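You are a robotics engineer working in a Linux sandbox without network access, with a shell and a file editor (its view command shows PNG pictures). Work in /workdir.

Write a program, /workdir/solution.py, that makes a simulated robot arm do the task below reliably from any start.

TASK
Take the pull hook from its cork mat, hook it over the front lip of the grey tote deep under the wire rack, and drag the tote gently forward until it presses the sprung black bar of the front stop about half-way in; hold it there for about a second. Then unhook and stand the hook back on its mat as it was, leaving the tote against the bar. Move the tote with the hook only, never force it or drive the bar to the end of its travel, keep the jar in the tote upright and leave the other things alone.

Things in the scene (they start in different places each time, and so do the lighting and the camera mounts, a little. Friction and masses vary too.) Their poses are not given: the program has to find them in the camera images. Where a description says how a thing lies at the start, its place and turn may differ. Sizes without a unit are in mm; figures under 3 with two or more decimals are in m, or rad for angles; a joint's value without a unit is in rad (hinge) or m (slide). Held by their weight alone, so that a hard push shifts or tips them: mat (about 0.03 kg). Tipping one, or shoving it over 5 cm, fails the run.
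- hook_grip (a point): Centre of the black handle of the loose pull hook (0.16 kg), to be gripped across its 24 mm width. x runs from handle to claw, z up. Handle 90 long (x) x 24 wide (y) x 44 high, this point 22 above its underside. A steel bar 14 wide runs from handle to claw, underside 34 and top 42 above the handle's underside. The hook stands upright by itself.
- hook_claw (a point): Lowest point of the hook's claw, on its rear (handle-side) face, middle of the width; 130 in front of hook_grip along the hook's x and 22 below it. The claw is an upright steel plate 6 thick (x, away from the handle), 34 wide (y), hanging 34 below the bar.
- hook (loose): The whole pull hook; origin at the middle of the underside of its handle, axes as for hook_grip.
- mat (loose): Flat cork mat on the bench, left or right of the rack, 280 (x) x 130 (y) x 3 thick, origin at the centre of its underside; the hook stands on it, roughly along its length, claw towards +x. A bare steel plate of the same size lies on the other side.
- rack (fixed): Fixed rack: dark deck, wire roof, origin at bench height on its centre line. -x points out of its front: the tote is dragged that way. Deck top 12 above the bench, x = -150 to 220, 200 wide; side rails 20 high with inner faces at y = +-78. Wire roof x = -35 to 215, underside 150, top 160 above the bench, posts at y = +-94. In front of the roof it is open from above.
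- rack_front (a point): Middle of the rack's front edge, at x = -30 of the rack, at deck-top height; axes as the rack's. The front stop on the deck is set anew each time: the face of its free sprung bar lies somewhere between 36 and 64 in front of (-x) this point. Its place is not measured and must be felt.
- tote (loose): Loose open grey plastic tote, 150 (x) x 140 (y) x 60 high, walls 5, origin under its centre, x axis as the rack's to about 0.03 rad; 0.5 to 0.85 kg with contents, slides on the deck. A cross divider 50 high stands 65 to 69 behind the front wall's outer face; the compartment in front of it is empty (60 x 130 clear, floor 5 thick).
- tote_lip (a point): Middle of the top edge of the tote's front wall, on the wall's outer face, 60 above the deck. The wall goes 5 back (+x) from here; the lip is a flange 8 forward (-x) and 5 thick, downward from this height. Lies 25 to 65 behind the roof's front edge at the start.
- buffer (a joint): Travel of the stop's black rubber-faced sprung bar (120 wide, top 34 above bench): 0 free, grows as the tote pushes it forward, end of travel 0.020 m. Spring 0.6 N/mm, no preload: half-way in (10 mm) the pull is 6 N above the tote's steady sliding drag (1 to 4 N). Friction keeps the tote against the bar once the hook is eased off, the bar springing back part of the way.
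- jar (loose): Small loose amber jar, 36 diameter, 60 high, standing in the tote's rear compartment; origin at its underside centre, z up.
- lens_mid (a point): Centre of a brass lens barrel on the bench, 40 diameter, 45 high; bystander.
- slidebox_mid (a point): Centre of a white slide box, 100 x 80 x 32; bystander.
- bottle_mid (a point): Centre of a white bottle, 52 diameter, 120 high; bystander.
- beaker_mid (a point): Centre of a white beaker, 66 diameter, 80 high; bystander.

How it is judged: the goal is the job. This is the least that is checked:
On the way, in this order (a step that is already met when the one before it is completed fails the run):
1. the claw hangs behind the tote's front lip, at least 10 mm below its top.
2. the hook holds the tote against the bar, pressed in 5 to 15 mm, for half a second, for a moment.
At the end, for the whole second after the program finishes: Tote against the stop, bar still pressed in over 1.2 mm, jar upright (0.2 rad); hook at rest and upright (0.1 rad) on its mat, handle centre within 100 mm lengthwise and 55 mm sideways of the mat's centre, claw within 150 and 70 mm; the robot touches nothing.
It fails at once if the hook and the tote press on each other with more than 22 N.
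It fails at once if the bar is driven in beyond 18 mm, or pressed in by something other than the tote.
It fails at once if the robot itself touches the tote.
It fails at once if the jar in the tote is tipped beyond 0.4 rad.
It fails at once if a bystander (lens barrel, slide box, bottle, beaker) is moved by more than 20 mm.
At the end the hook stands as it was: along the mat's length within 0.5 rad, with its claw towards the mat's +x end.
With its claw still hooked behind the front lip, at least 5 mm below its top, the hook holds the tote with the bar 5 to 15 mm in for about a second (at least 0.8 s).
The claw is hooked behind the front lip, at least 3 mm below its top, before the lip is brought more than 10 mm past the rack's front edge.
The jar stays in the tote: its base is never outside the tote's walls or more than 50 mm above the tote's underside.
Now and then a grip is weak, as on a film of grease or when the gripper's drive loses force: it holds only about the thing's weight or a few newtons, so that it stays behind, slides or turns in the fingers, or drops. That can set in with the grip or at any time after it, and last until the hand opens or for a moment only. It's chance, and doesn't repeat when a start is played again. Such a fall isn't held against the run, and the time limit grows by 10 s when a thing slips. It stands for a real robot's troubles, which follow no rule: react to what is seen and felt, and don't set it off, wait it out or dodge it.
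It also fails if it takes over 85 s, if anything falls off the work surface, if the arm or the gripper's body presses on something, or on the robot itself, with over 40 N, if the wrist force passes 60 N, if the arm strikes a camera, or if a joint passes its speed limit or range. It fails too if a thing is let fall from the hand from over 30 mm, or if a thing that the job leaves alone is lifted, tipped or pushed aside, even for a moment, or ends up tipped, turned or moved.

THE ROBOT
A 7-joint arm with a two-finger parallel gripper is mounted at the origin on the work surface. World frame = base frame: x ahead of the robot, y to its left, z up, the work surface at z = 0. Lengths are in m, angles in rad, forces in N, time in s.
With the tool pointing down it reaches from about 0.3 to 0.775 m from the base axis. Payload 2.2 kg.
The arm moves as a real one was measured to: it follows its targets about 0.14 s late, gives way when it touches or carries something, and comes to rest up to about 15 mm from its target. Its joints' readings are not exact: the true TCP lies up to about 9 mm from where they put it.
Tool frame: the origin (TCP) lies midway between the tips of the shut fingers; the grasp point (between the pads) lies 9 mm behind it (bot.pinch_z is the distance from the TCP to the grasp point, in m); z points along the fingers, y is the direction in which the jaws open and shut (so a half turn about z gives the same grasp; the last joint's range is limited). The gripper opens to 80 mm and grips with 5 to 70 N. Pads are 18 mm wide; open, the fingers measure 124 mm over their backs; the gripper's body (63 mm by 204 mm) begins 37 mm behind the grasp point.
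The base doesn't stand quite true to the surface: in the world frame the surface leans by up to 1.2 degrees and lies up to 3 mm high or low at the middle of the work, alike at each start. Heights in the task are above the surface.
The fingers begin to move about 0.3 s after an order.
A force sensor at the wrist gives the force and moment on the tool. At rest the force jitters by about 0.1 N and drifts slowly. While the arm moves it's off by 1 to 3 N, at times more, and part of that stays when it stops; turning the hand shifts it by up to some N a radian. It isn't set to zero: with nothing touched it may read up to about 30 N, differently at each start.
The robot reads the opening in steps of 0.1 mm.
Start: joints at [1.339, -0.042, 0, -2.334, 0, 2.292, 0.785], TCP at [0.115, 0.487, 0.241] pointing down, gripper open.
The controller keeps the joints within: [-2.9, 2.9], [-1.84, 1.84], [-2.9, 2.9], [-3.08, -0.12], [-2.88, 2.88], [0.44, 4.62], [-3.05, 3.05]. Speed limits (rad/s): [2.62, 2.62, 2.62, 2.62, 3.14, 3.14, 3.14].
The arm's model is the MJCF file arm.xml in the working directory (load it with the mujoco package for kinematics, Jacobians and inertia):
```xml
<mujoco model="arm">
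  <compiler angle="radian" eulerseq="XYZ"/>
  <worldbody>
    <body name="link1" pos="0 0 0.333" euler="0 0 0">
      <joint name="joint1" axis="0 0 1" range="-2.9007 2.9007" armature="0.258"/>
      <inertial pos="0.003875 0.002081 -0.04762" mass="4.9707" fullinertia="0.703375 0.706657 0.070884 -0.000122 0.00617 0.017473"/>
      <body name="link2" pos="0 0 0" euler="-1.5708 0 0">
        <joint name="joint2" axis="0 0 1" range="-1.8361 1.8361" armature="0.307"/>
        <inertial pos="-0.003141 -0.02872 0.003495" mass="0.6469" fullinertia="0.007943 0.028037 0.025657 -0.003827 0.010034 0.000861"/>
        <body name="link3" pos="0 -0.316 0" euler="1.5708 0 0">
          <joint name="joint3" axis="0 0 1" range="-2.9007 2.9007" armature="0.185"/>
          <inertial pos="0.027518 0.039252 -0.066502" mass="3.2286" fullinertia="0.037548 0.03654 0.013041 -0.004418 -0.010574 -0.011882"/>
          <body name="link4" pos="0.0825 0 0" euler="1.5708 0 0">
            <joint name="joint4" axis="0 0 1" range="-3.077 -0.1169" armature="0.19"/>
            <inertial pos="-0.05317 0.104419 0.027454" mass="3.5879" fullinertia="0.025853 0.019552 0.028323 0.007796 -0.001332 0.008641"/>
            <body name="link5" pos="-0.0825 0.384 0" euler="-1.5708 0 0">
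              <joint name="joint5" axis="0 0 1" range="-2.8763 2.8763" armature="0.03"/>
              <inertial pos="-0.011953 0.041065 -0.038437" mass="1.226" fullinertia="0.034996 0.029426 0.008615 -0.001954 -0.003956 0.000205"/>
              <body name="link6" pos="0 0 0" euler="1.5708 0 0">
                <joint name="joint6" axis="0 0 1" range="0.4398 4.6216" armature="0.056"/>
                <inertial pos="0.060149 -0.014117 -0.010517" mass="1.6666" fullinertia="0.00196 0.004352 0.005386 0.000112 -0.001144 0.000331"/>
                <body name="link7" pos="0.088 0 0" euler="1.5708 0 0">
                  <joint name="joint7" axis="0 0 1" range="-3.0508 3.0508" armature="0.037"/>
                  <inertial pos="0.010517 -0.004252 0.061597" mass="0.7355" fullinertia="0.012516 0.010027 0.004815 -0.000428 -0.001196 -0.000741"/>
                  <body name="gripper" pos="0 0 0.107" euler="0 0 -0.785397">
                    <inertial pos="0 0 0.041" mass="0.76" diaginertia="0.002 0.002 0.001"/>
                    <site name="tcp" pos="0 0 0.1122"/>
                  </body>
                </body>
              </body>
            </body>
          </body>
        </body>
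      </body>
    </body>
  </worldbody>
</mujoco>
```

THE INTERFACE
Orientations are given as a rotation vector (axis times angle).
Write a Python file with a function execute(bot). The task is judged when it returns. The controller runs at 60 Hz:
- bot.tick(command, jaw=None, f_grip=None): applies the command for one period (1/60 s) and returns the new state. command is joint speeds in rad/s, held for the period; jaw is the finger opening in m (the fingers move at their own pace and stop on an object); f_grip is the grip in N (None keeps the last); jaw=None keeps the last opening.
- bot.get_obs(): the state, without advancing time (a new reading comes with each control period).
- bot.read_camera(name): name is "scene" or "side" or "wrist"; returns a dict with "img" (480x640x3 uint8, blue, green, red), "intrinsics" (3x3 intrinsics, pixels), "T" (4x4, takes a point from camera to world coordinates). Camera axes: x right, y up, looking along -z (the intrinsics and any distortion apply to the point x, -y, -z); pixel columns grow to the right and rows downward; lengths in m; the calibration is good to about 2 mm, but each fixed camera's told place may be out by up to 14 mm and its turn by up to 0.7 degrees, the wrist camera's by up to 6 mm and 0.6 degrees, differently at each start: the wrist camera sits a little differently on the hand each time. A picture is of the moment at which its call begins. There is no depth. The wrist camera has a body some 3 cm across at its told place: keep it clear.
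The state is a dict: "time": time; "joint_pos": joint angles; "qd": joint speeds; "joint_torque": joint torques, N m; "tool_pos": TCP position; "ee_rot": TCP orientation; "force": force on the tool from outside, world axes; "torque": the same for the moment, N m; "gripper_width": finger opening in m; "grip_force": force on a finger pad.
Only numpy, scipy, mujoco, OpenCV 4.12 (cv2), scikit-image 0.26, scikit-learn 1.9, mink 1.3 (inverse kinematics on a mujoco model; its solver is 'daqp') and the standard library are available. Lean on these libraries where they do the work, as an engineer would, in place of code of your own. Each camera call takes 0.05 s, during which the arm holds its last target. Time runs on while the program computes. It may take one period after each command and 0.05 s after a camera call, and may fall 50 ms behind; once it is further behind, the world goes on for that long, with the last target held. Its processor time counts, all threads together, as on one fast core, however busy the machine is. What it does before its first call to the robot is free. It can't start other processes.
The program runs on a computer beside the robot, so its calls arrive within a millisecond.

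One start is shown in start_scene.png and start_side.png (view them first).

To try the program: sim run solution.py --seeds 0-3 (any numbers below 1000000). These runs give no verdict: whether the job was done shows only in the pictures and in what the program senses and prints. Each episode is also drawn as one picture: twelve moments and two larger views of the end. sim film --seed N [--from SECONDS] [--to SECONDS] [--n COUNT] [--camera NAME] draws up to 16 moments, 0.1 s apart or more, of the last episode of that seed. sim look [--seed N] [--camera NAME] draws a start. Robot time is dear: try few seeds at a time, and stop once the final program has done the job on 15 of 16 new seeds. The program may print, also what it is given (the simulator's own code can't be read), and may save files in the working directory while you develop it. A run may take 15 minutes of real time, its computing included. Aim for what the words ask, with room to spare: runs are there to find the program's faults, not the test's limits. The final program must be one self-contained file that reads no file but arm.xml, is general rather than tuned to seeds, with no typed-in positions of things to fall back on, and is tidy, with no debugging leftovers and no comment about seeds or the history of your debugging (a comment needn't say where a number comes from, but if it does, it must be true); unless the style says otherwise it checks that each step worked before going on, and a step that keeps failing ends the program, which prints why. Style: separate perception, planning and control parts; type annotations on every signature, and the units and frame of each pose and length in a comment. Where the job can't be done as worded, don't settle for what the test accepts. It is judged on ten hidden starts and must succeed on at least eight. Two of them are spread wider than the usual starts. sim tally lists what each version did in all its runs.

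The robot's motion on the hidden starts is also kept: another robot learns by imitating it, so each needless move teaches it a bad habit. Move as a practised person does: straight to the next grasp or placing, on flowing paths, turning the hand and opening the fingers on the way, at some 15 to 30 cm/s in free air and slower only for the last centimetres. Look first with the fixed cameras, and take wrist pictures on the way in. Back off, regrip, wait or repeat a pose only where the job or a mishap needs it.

```bash
cd /workdir; ls -la; cat arm.xml | head -5; sim --help; nproc
```

View /workdir/start_scene.png

View /workdir/start_side.png

```text
total 772
drwxr-xr-x  3 agent agent   4096 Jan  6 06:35 .
drwxr-xr-x 23 root  root    4096 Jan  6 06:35 ..
-rw-r--r--  1 agent agent   2534 Jan  1  1970 arm.xml
drwxr-xr-x  2 agent agent   4096 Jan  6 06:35 pics
-rw-r--r--  1 agent agent 397737 Jan  1  1970 start_scene.png
-rw-r--r--  1 agent agent 371531 Jan  1  1970 start_side.png
<mujoco model="arm">
  <compiler angle="radian" eulerseq="XYZ"/>
  <worldbody>
    <body name="link1" pos="0 0 0.333" euler="0 0 0">
      <joint name="joint1" axis="0 0 1" range="-2.9007 2.9007" armature="0.258"/>
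usage: sim [-h] {run,look,film,tally} ...

positional arguments:
  {run,look,film,tally}

options:
  -h, --help            show this help message and exit
4
```

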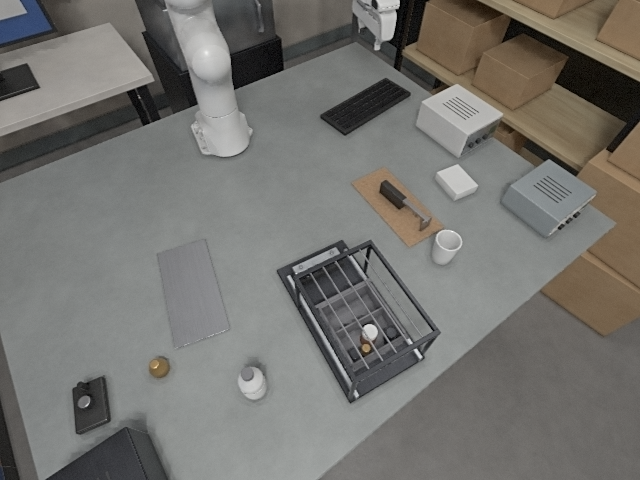

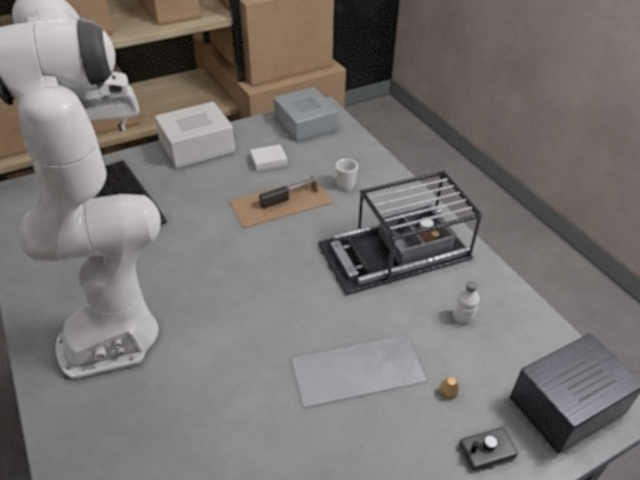

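```bash
cd /workdir; for c in run look film tally; do sim $c -h; done; ls pics; sim tally; python -c "import sys;print(sys.version)"; python -c "import matplotlib"
```

```text
usage: sim run [-h] [--seeds SEEDS] [--film] program

positional arguments:
  program

options:
  -h, --help     show this help message and exit
  --seeds SEEDS
  --film
usage: sim look [-h] [--seed SEED] [--camera CAMERA]

options:
  -h, --help       show this help message and exit
  --seed SEED
  --camera CAMERA
usage: sim film [-h] [--seed SEED] [--from START] [--to STOP] [--n N]
                [--camera CAMERA]

options:
  -h, --help       show this help message and exit
  --seed SEED
  --from START
  --to STOP
  --n N
  --camera CAMERA
usage: sim tally [-h] [program]

positional arguments:
  program

options:
  -h, --help  show this help message and exit
no runs yet
3.13.15 (main, Aug  5 2026, 12:25:43) [GCC 15.3.0]
Traceback (most recent call last):
  File "<string>", line 1, in <module>
    import matplotlib
ModuleNotFoundError: No module named 'matplotlib'
```

```bash
cd /workdir; mkdir -p data; cat > probe0.py <<'E'
import pickle, numpy as np, os, glob
def execute(bot):
    d={n:bot.read_camera(n) for n in ("scene","side","wrist")}
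    d['obs']=bot.get_obs()
    k=len(glob.glob('/workdir/data/s_*.pkl'))
    import hashlib
    h=hashlib.md5(d['scene']['T'].tobytes()).hexdigest()[:6]
    pickle.dump(d,open(f'/workdir/data/s_{h}.pkl','wb'))
    np.set_printoptions(precision=4,suppress=True)
    print(h, bot.pinch_z, [a for a in dir(bot) if a[0]!='_'])
    for n in ("scene","side","wrist"):
        print(n,{k:v for k,v in d[n].items() if k!='img'})
    print(d['obs'])
E
time sim run probe0.py --seeds 0-1; ls data pics
```

```text
seed 0: ran (1.45 s)
  peaks (forces smoothed over 0.04 s; joint_speed as a share of its limit): {'wrist_N': 0.02, 'joint_speed': 0.0}
  printed:
    e8e0a5 0.0088 ['PlanningError', 'get_obs', 'pinch_z', 'read_camera', 'tick']
    scene {'intrinsics': array([[374.9634,   0.    , 323.2121],
           [  0.    , 374.9634, 243.6124],
           [  0.    ,   0.    ,   1.    ]]), 'T': array([[ 0.6203, -0.6452,  0.4461,  0.9878],
           [ 0.7843,  0.5182, -0.3411, -0.3286],
           [-0.0111,  0.5614,  0.8274,  0.8994],
           [ 0.    ,  0.    ,  0.    ,  1.    ]])}
    side {'intrinsics': array([[590.634 ,   0.    , 330.2152],
           [  0.    , 590.634 , 236.8945],
           [  0.    ,   0.    ,   1.    ]]), 'T': array([[ 0.8672,  0.351 , -0.3532,  0.0238],
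           [-0.4979,  0.6006, -0.6256, -0.9385],
           [-0.0074,  0.7184,  0.6956,  1.1106],
           [ 0.    ,  0.    ,  0.    ,  1.    ]])}
    wrist {'intrinsics': array([[374.3125,   0.    , 321.4312],
           [  0.    , 374.3125, 243.9601],
           [  0.    ,   0.    ,   1.    ]]), 'T': array([[ 0.9733,  0.2138,  0.0839,  0.1151],
           [-0.2297,  0.906 ,  0.3554,  0.5679],
           [-0.    , -0.3652,  0.9309,  0.3328],
           [ 0.    ,  0.    ,  0.    ,  1.    ]])}
    {'time': 0.15, 'joint_pos': array([ 1.3389, -0.042 ,  0.0001, -2.3351,  0.    ,  2.2922,  0.7854]), 'qd': array([ 0.0007,  0.0005, -0.0009,  0.0001,  0.0018,  0.0003,  0.0002]), 'joint_torque': array([ -0.3049, -26.5163,  -0.3524,  20.9259,   0.4581,   2.3331,
            -0.1017]), 'tool_pos': array([0.1148, 0.4863, 0.2409]), 'ee_rot': array([ 2.463 ,  1.9493, -0.0011]), 'force': array([  4.4549,   8.6036, -14.3975]), 'torque': array([ 0.2342, -0.2785, -0.093 ]), 'grip_force': 0.0, 'gripper_width': 0.0805}
seed 1: ran (1.45 s)
  peaks (forces smoothed over 0.04 s; joint_speed as a share of its limit): {'wrist_N': 0.02, 'joint_speed': 0.0}
  printed:
    61b4be 0.0088 ['PlanningError', 'get_obs', 'pinch_z', 'read_camera', 'tick']
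    scene {'intrinsics': array([[374.9634,   0.    , 323.2121],
           [  0.    , 374.9634, 243.6124],
           [  0.    ,   0.    ,   1.    ]]), 'T': array([[ 0.6437, -0.6169,  0.4528,  0.9938],
           [ 0.7652,  0.5242, -0.3737, -0.3503],
           [-0.0068,  0.5871,  0.8095,  0.855 ],
           [ 0.    ,  0.    ,  0.    ,  1.    ]])}
    side {'intrinsics': array([[590.634 ,   0.    , 330.2152],
           [  0.    , 590.634 , 236.8945],
           [  0.    ,   0.    ,   1.    ]]), 'T': array([[ 0.8523,  0.3849, -0.3542,  0.0234],
           [-0.5223,  0.5905, -0.6152, -0.9246],
           [-0.0276,  0.7093,  0.7043,  1.1269],
           [ 0.    ,  0.    ,  0.    ,  1.    ]])}
    wrist {'intrinsics': array([[374.3125,   0.    , 321.4312],
           [  0.    , 374.3125, 243.9601],
           [  0.    ,   0.    ,   1.    ]]), 'T': array([[ 0.9733,  0.2138,  0.0839,  0.1151],
           [-0.2297,  0.906 ,  0.3554,  0.5679],
           [-0.    , -0.3652,  0.9309,  0.3328],
           [ 0.    ,  0.    ,  0.    ,  1.    ]])}
    {'time': 0.15, 'joint_pos': array([ 1.3389, -0.042 ,  0.0001, -2.3351, -0.    ,  2.2922,  0.7854]), 'qd': array([-0.0012,  0.    , -0.0011, -0.0021, -0.001 , -0.0008,  0.0005]), 'joint_torque': array([ -0.3472, -26.5153,  -0.3359,  20.9446,   0.4739,   2.3468,
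            -0.0775]), 'tool_pos': array([0.1148, 0.4863, 0.2409]), 'ee_rot': array([ 2.463 ,  1.9493, -0.0011]), 'force': array([ 1.2967, -8.1893, -3.7209]), 'torque': array([-0.0978,  0.0224, -0.0892]), 'grip_force': 0.0, 'gripper_width': 0.0805}
2 run
data:
s_61b4be.pkl
s_e8e0a5.pkl

pics:

real	0m6.226s
user	0m0.033s
sys	0m0.004s
```

```bash
cd /workdir; sim look --seed 2; sim look --seed 3 --camera wrist; sim run probe0.py --seeds 2-11 | grep -E "^seed|0.0088"; find . -name "*.png"
```

```text
picture: /workdir/pics/look_1.png
picture: /workdir/pics/look_2.png
seed 2: ran (1.45 s)
    9eb819 0.0088 ['PlanningError', 'get_obs', 'pinch_z', 'read_camera', 'tick']
seed 3: ran (1.45 s)
    cf216b 0.0088 ['PlanningError', 'get_obs', 'pinch_z', 'read_camera', 'tick']
seed 4: ran (1.45 s)
    2859a8 0.0088 ['PlanningError', 'get_obs', 'pinch_z', 'read_camera', 'tick']
seed 5: ran (1.45 s)
    672558 0.0088 ['PlanningError', 'get_obs', 'pinch_z', 'read_camera', 'tick']
seed 6: ran (1.45 s)
    bfb41c 0.0088 ['PlanningError', 'get_obs', 'pinch_z', 'read_camera', 'tick']
seed 7: ran (1.45 s)
    d80bc8 0.0088 ['PlanningError', 'get_obs', 'pinch_z', 'read_camera', 'tick']
seed 8: ran (1.45 s)
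    b8a17a 0.0088 ['PlanningError', 'get_obs', 'pinch_z', 'read_camera', 'tick']
seed 9: ran (1.45 s)
    bbda2e 0.0088 ['PlanningError', 'get_obs', 'pinch_z', 'read_camera', 'tick']
seed 10: ran (1.45 s)
    3b4e7b 0.0088 ['PlanningError', 'get_obs', 'pinch_z', 'read_camera', 'tick']
seed 11: ran (1.45 s)
    c3dcec 0.0088 ['PlanningError', 'get_obs', 'pinch_z', 'read_camera', 'tick']
./start_scene.png
./start_side.png
./pics/look_1.png
./pics/look_2.png
```

```bash
cd /workdir; i=0; for h in e8e0a5 61b4be 9eb819 cf216b 2859a8 672558 bfb41c d80bc8 b8a17a bbda2e 3b4e7b c3dcec; do mv data/s_$h.pkl data/start$i.pkl; i=$((i+1)); done
cat > mont.py <<'E'
import pickle,cv2,numpy as np
D=[pickle.load(open(f'data/start{i}.pkl','rb')) for i in range(12)]
for n in ('scene','side'):
    cv2.imwrite(f'pics/m_{n}.png',np.vstack([np.hstack([D[r*3+c][n]['img'] for c in range(3)]) for r in range(4)]))
cv2.imwrite('pics/m_wrist.png',np.hstack([D[c]['wrist']['img'] for c in range(3)]))
E
python mont.py
```

View /workdir/pics/m_scene.png

View /workdir/pics/m_side.png

View /workdir/pics/m_wrist.png

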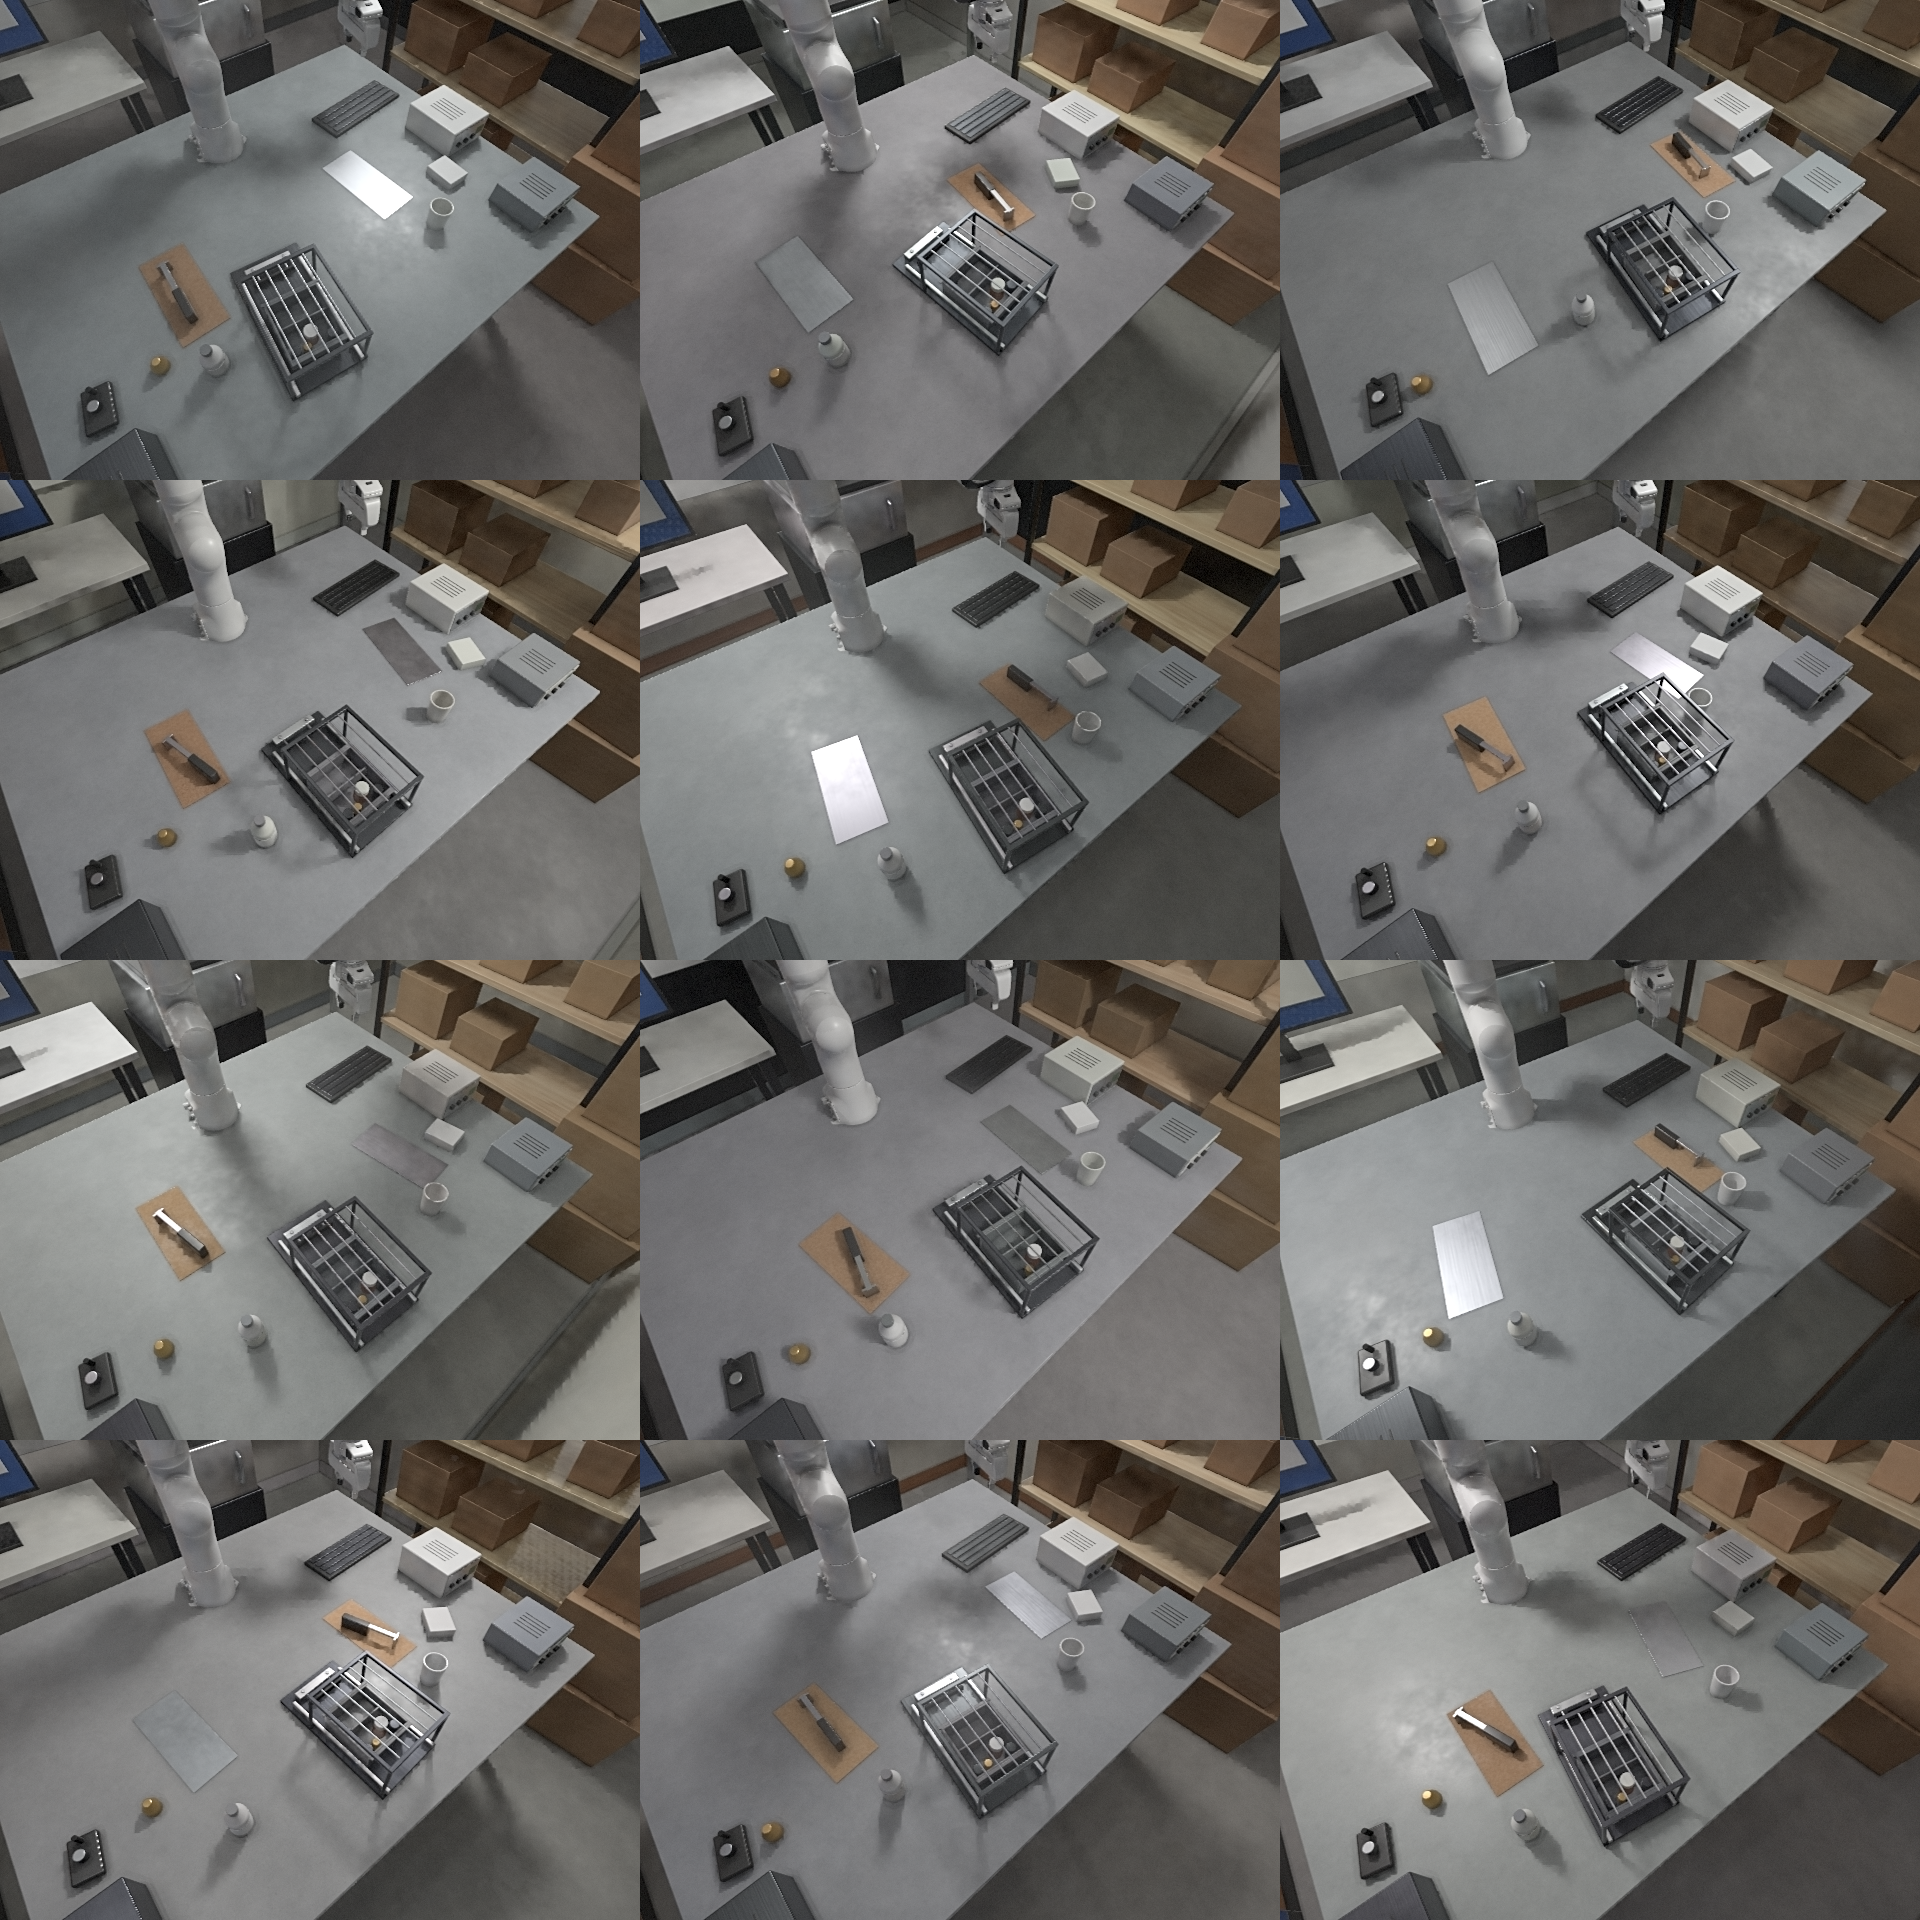

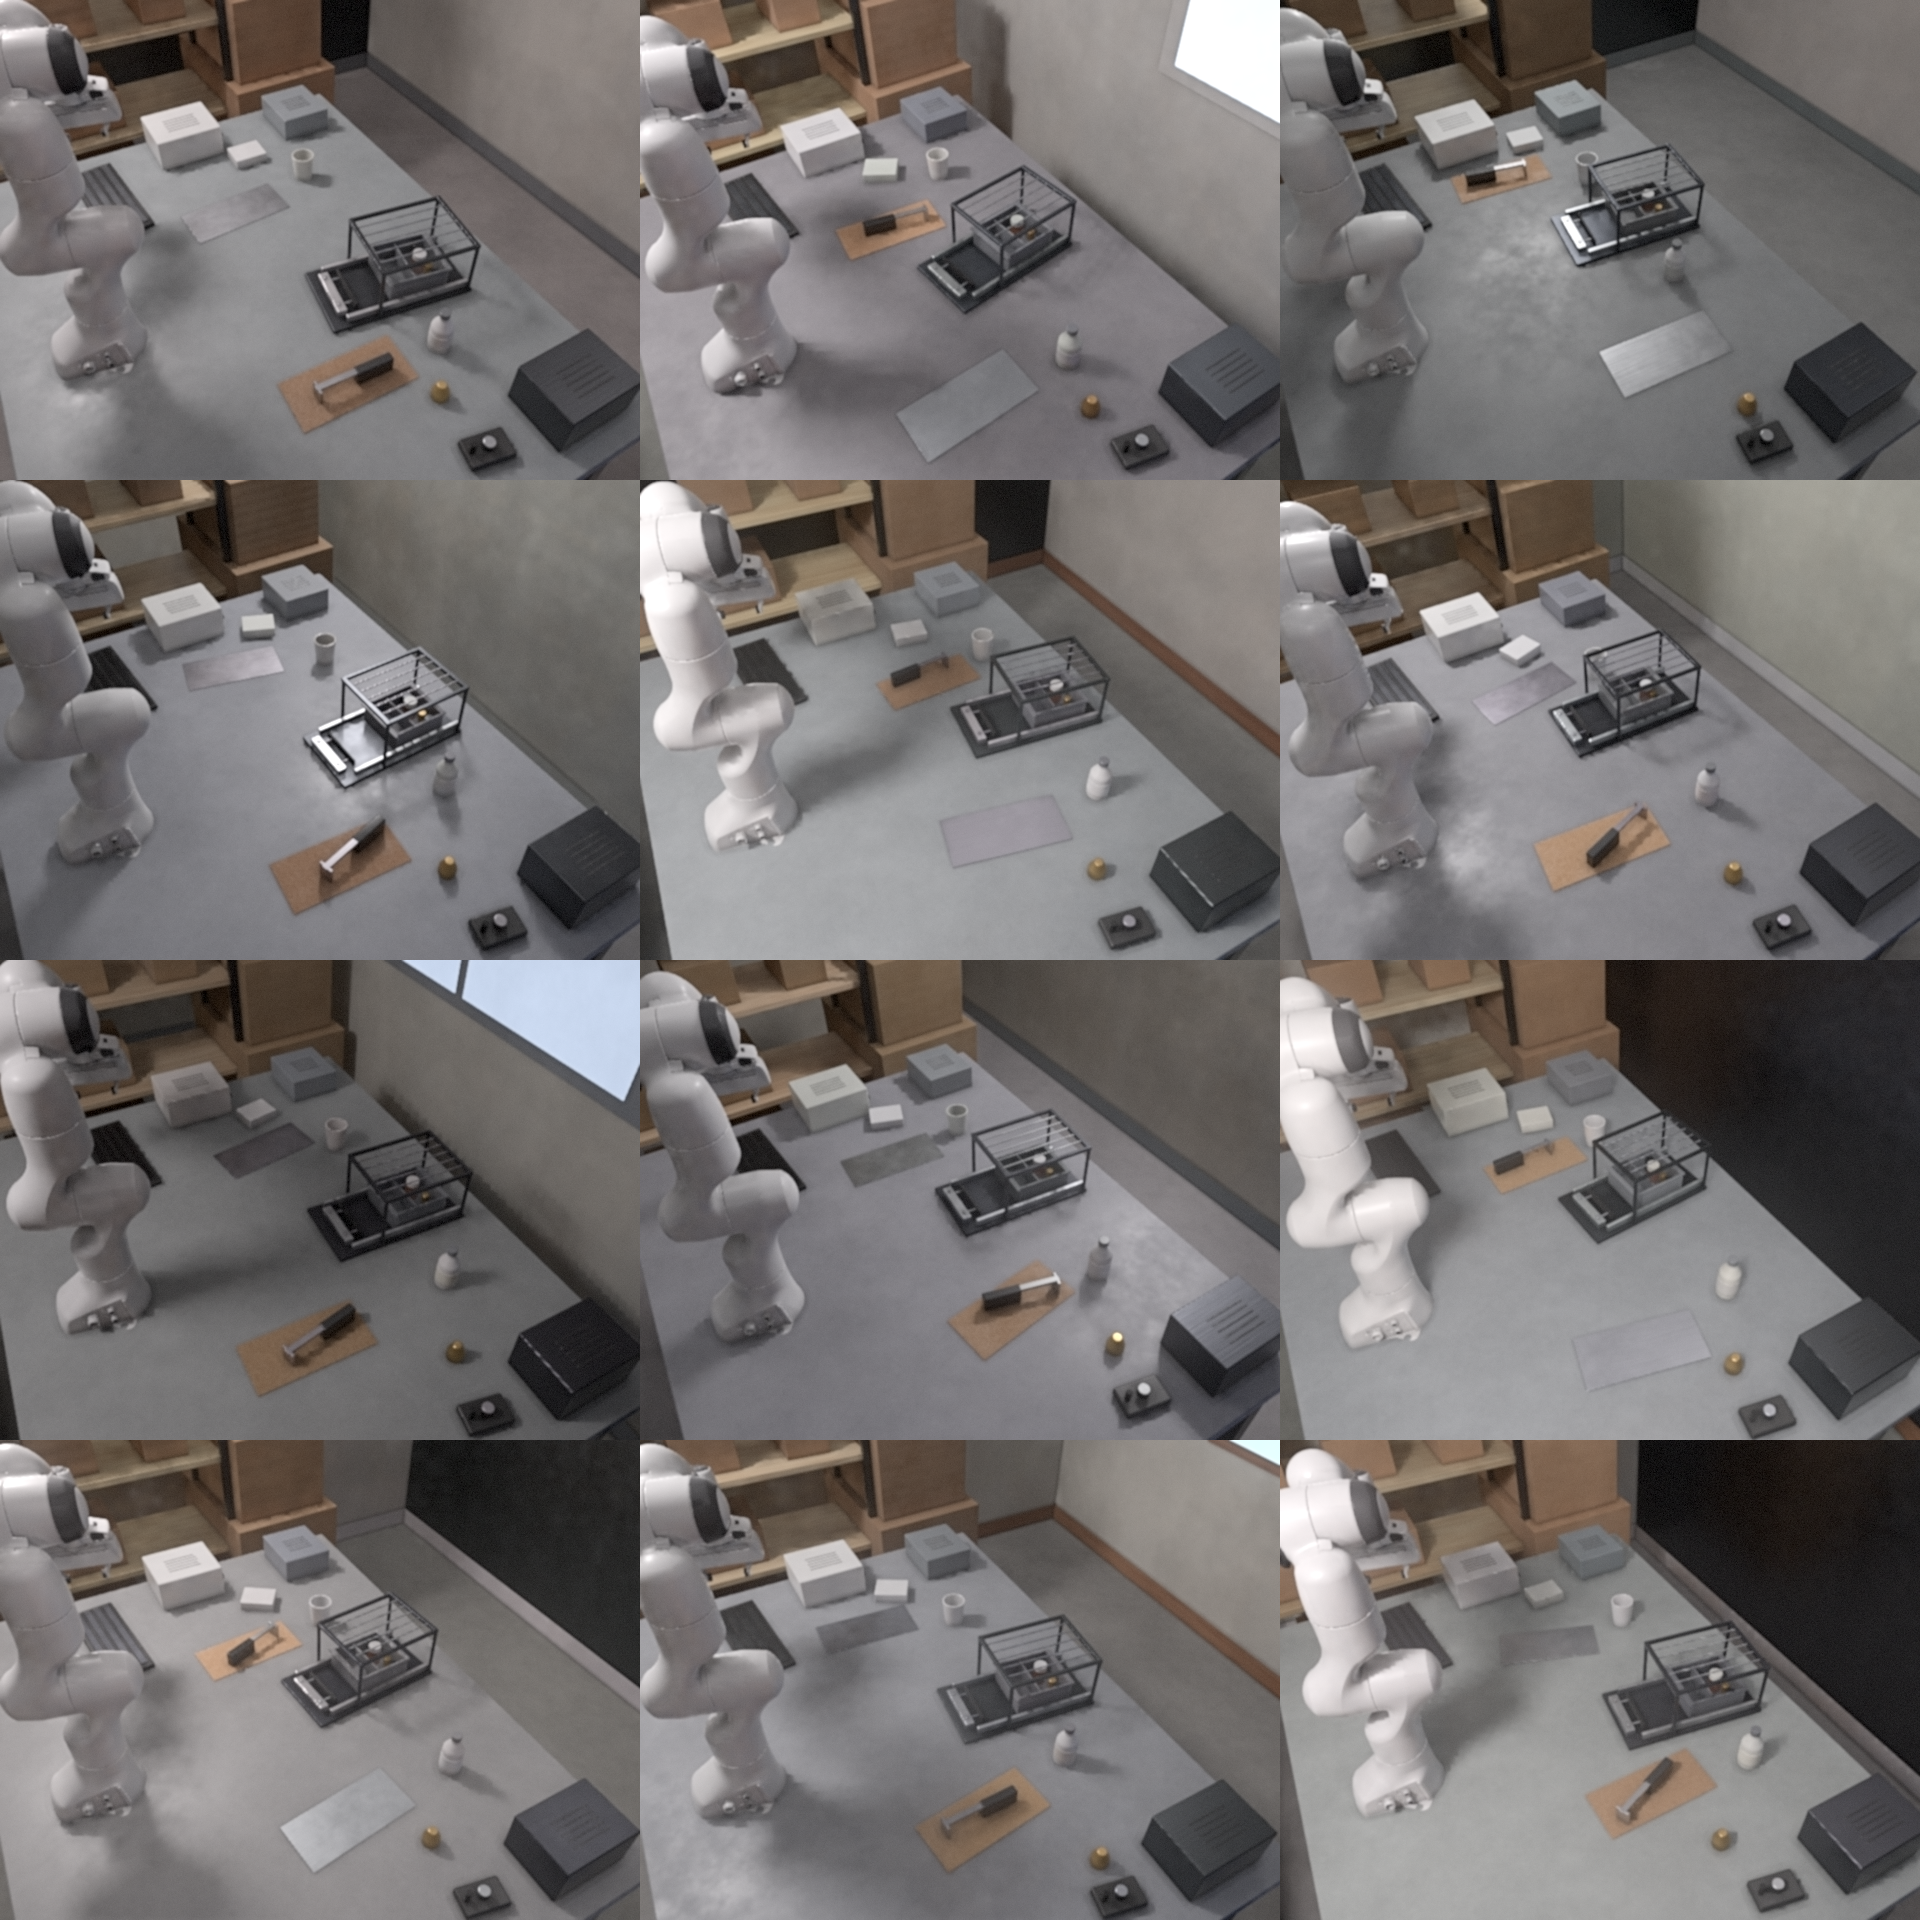

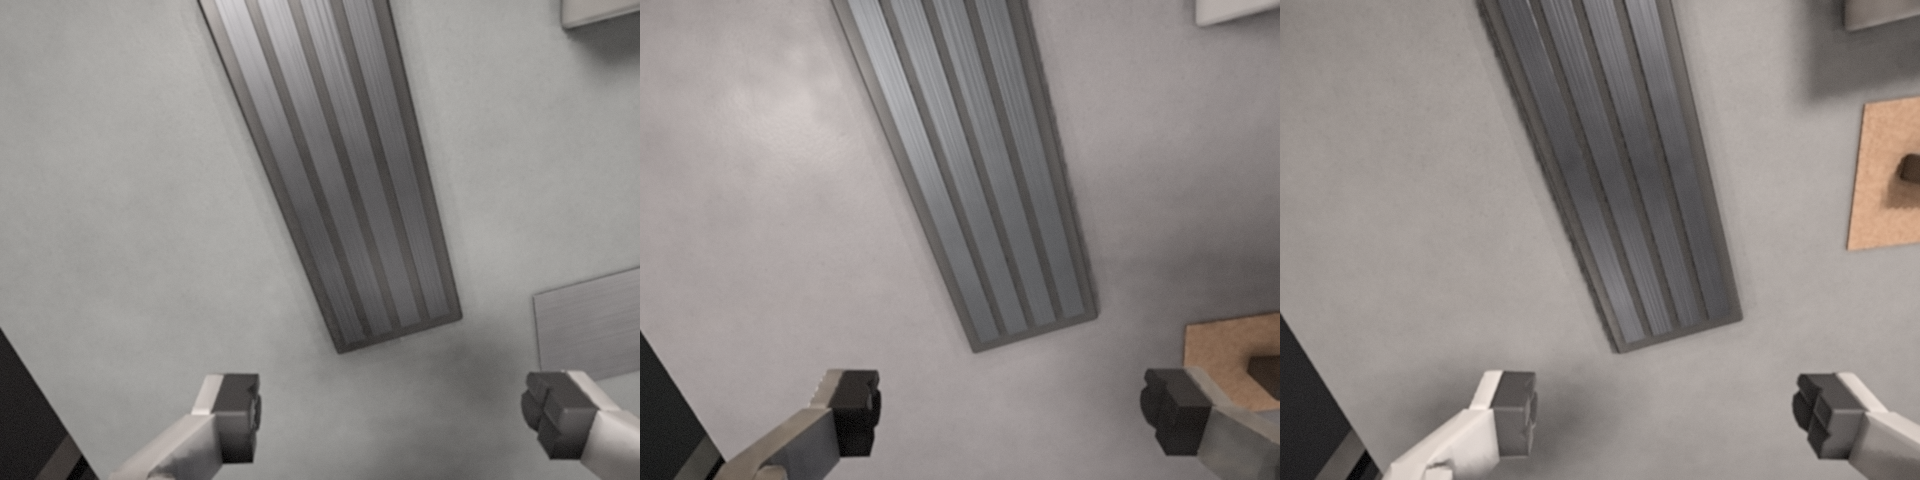

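```bash
cd /workdir; cat > z.py <<'E'
import pickle,cv2,numpy as np
from scipy.spatial.transform import Rotation as R
np.set_printoptions(precision=4,suppress=True)
D=[pickle.load(open(f'data/start{i}.pkl','rb')) for i in range(12)]
o=D[0]['obs'];T=np.eye(4);T[:3,:3]=R.from_rotvec(o['ee_rot']).as_matrix();T[:3,3]=o['tool_pos']
print(T);print(np.linalg.inv(T)@D[0]['wrist']['T'])
def ortho(c,z):
    xs=np.arange(0.1,1.0,0.002);ys=np.arange(0.7,-0.7,-0.002)
    X,Y=np.meshgrid(xs,ys);P=np.stack([X,Y,X*0+z],-1)
    p=(P-c['T'][:3,3])@c['T'][:3,:3];K=c['intrinsics']
    u=K[0,0]*p[...,0]/-p[...,2]+K[0,2];v=K[1,1]*-p[...,1]/-p[...,2]+K[1,2]
    im=cv2.remap(c['img'],u.astype('f'),v.astype('f'),cv2.INTER_LINEAR)
    im[::50,::3]=(0,255,0);im[::3,::50]=(0,255,0)
    return im
cv2.imwrite('pics/a.png',np.vstack([np.hstack([ortho(D[i]['scene'],0) for i in r]) for r in ([0,3,6,11],[1,2,7,8])]))
a=cv2.resize(D[4]['scene']['img'][220:400,280:460],None,fx=5,fy=5,interpolation=cv2.INTER_CUBIC)
b=cv2.resize(D[4]['side']['img'][130:310,300:480],None,fx=5,fy=5,interpolation=cv2.INTER_CUBIC)
cv2.imwrite('pics/b.png',np.hstack([a,b]))
E
python z.py
```

View /workdir/pics/a.png

View /workdir/pics/b.png

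```text
[[ 0.2297  0.9733 -0.0002  0.1148]
 [ 0.9733 -0.2297 -0.0009  0.4863]
 [-0.0009  0.     -1.      0.2409]
 [ 0.      0.      0.      1.    ]]
[[ 0.      0.9313  0.3644  0.0794]
 [ 1.     -0.     -0.     -0.0184]
 [ 0.      0.3644 -0.9313 -0.0919]
 [ 0.      0.      0.      1.    ]]
```

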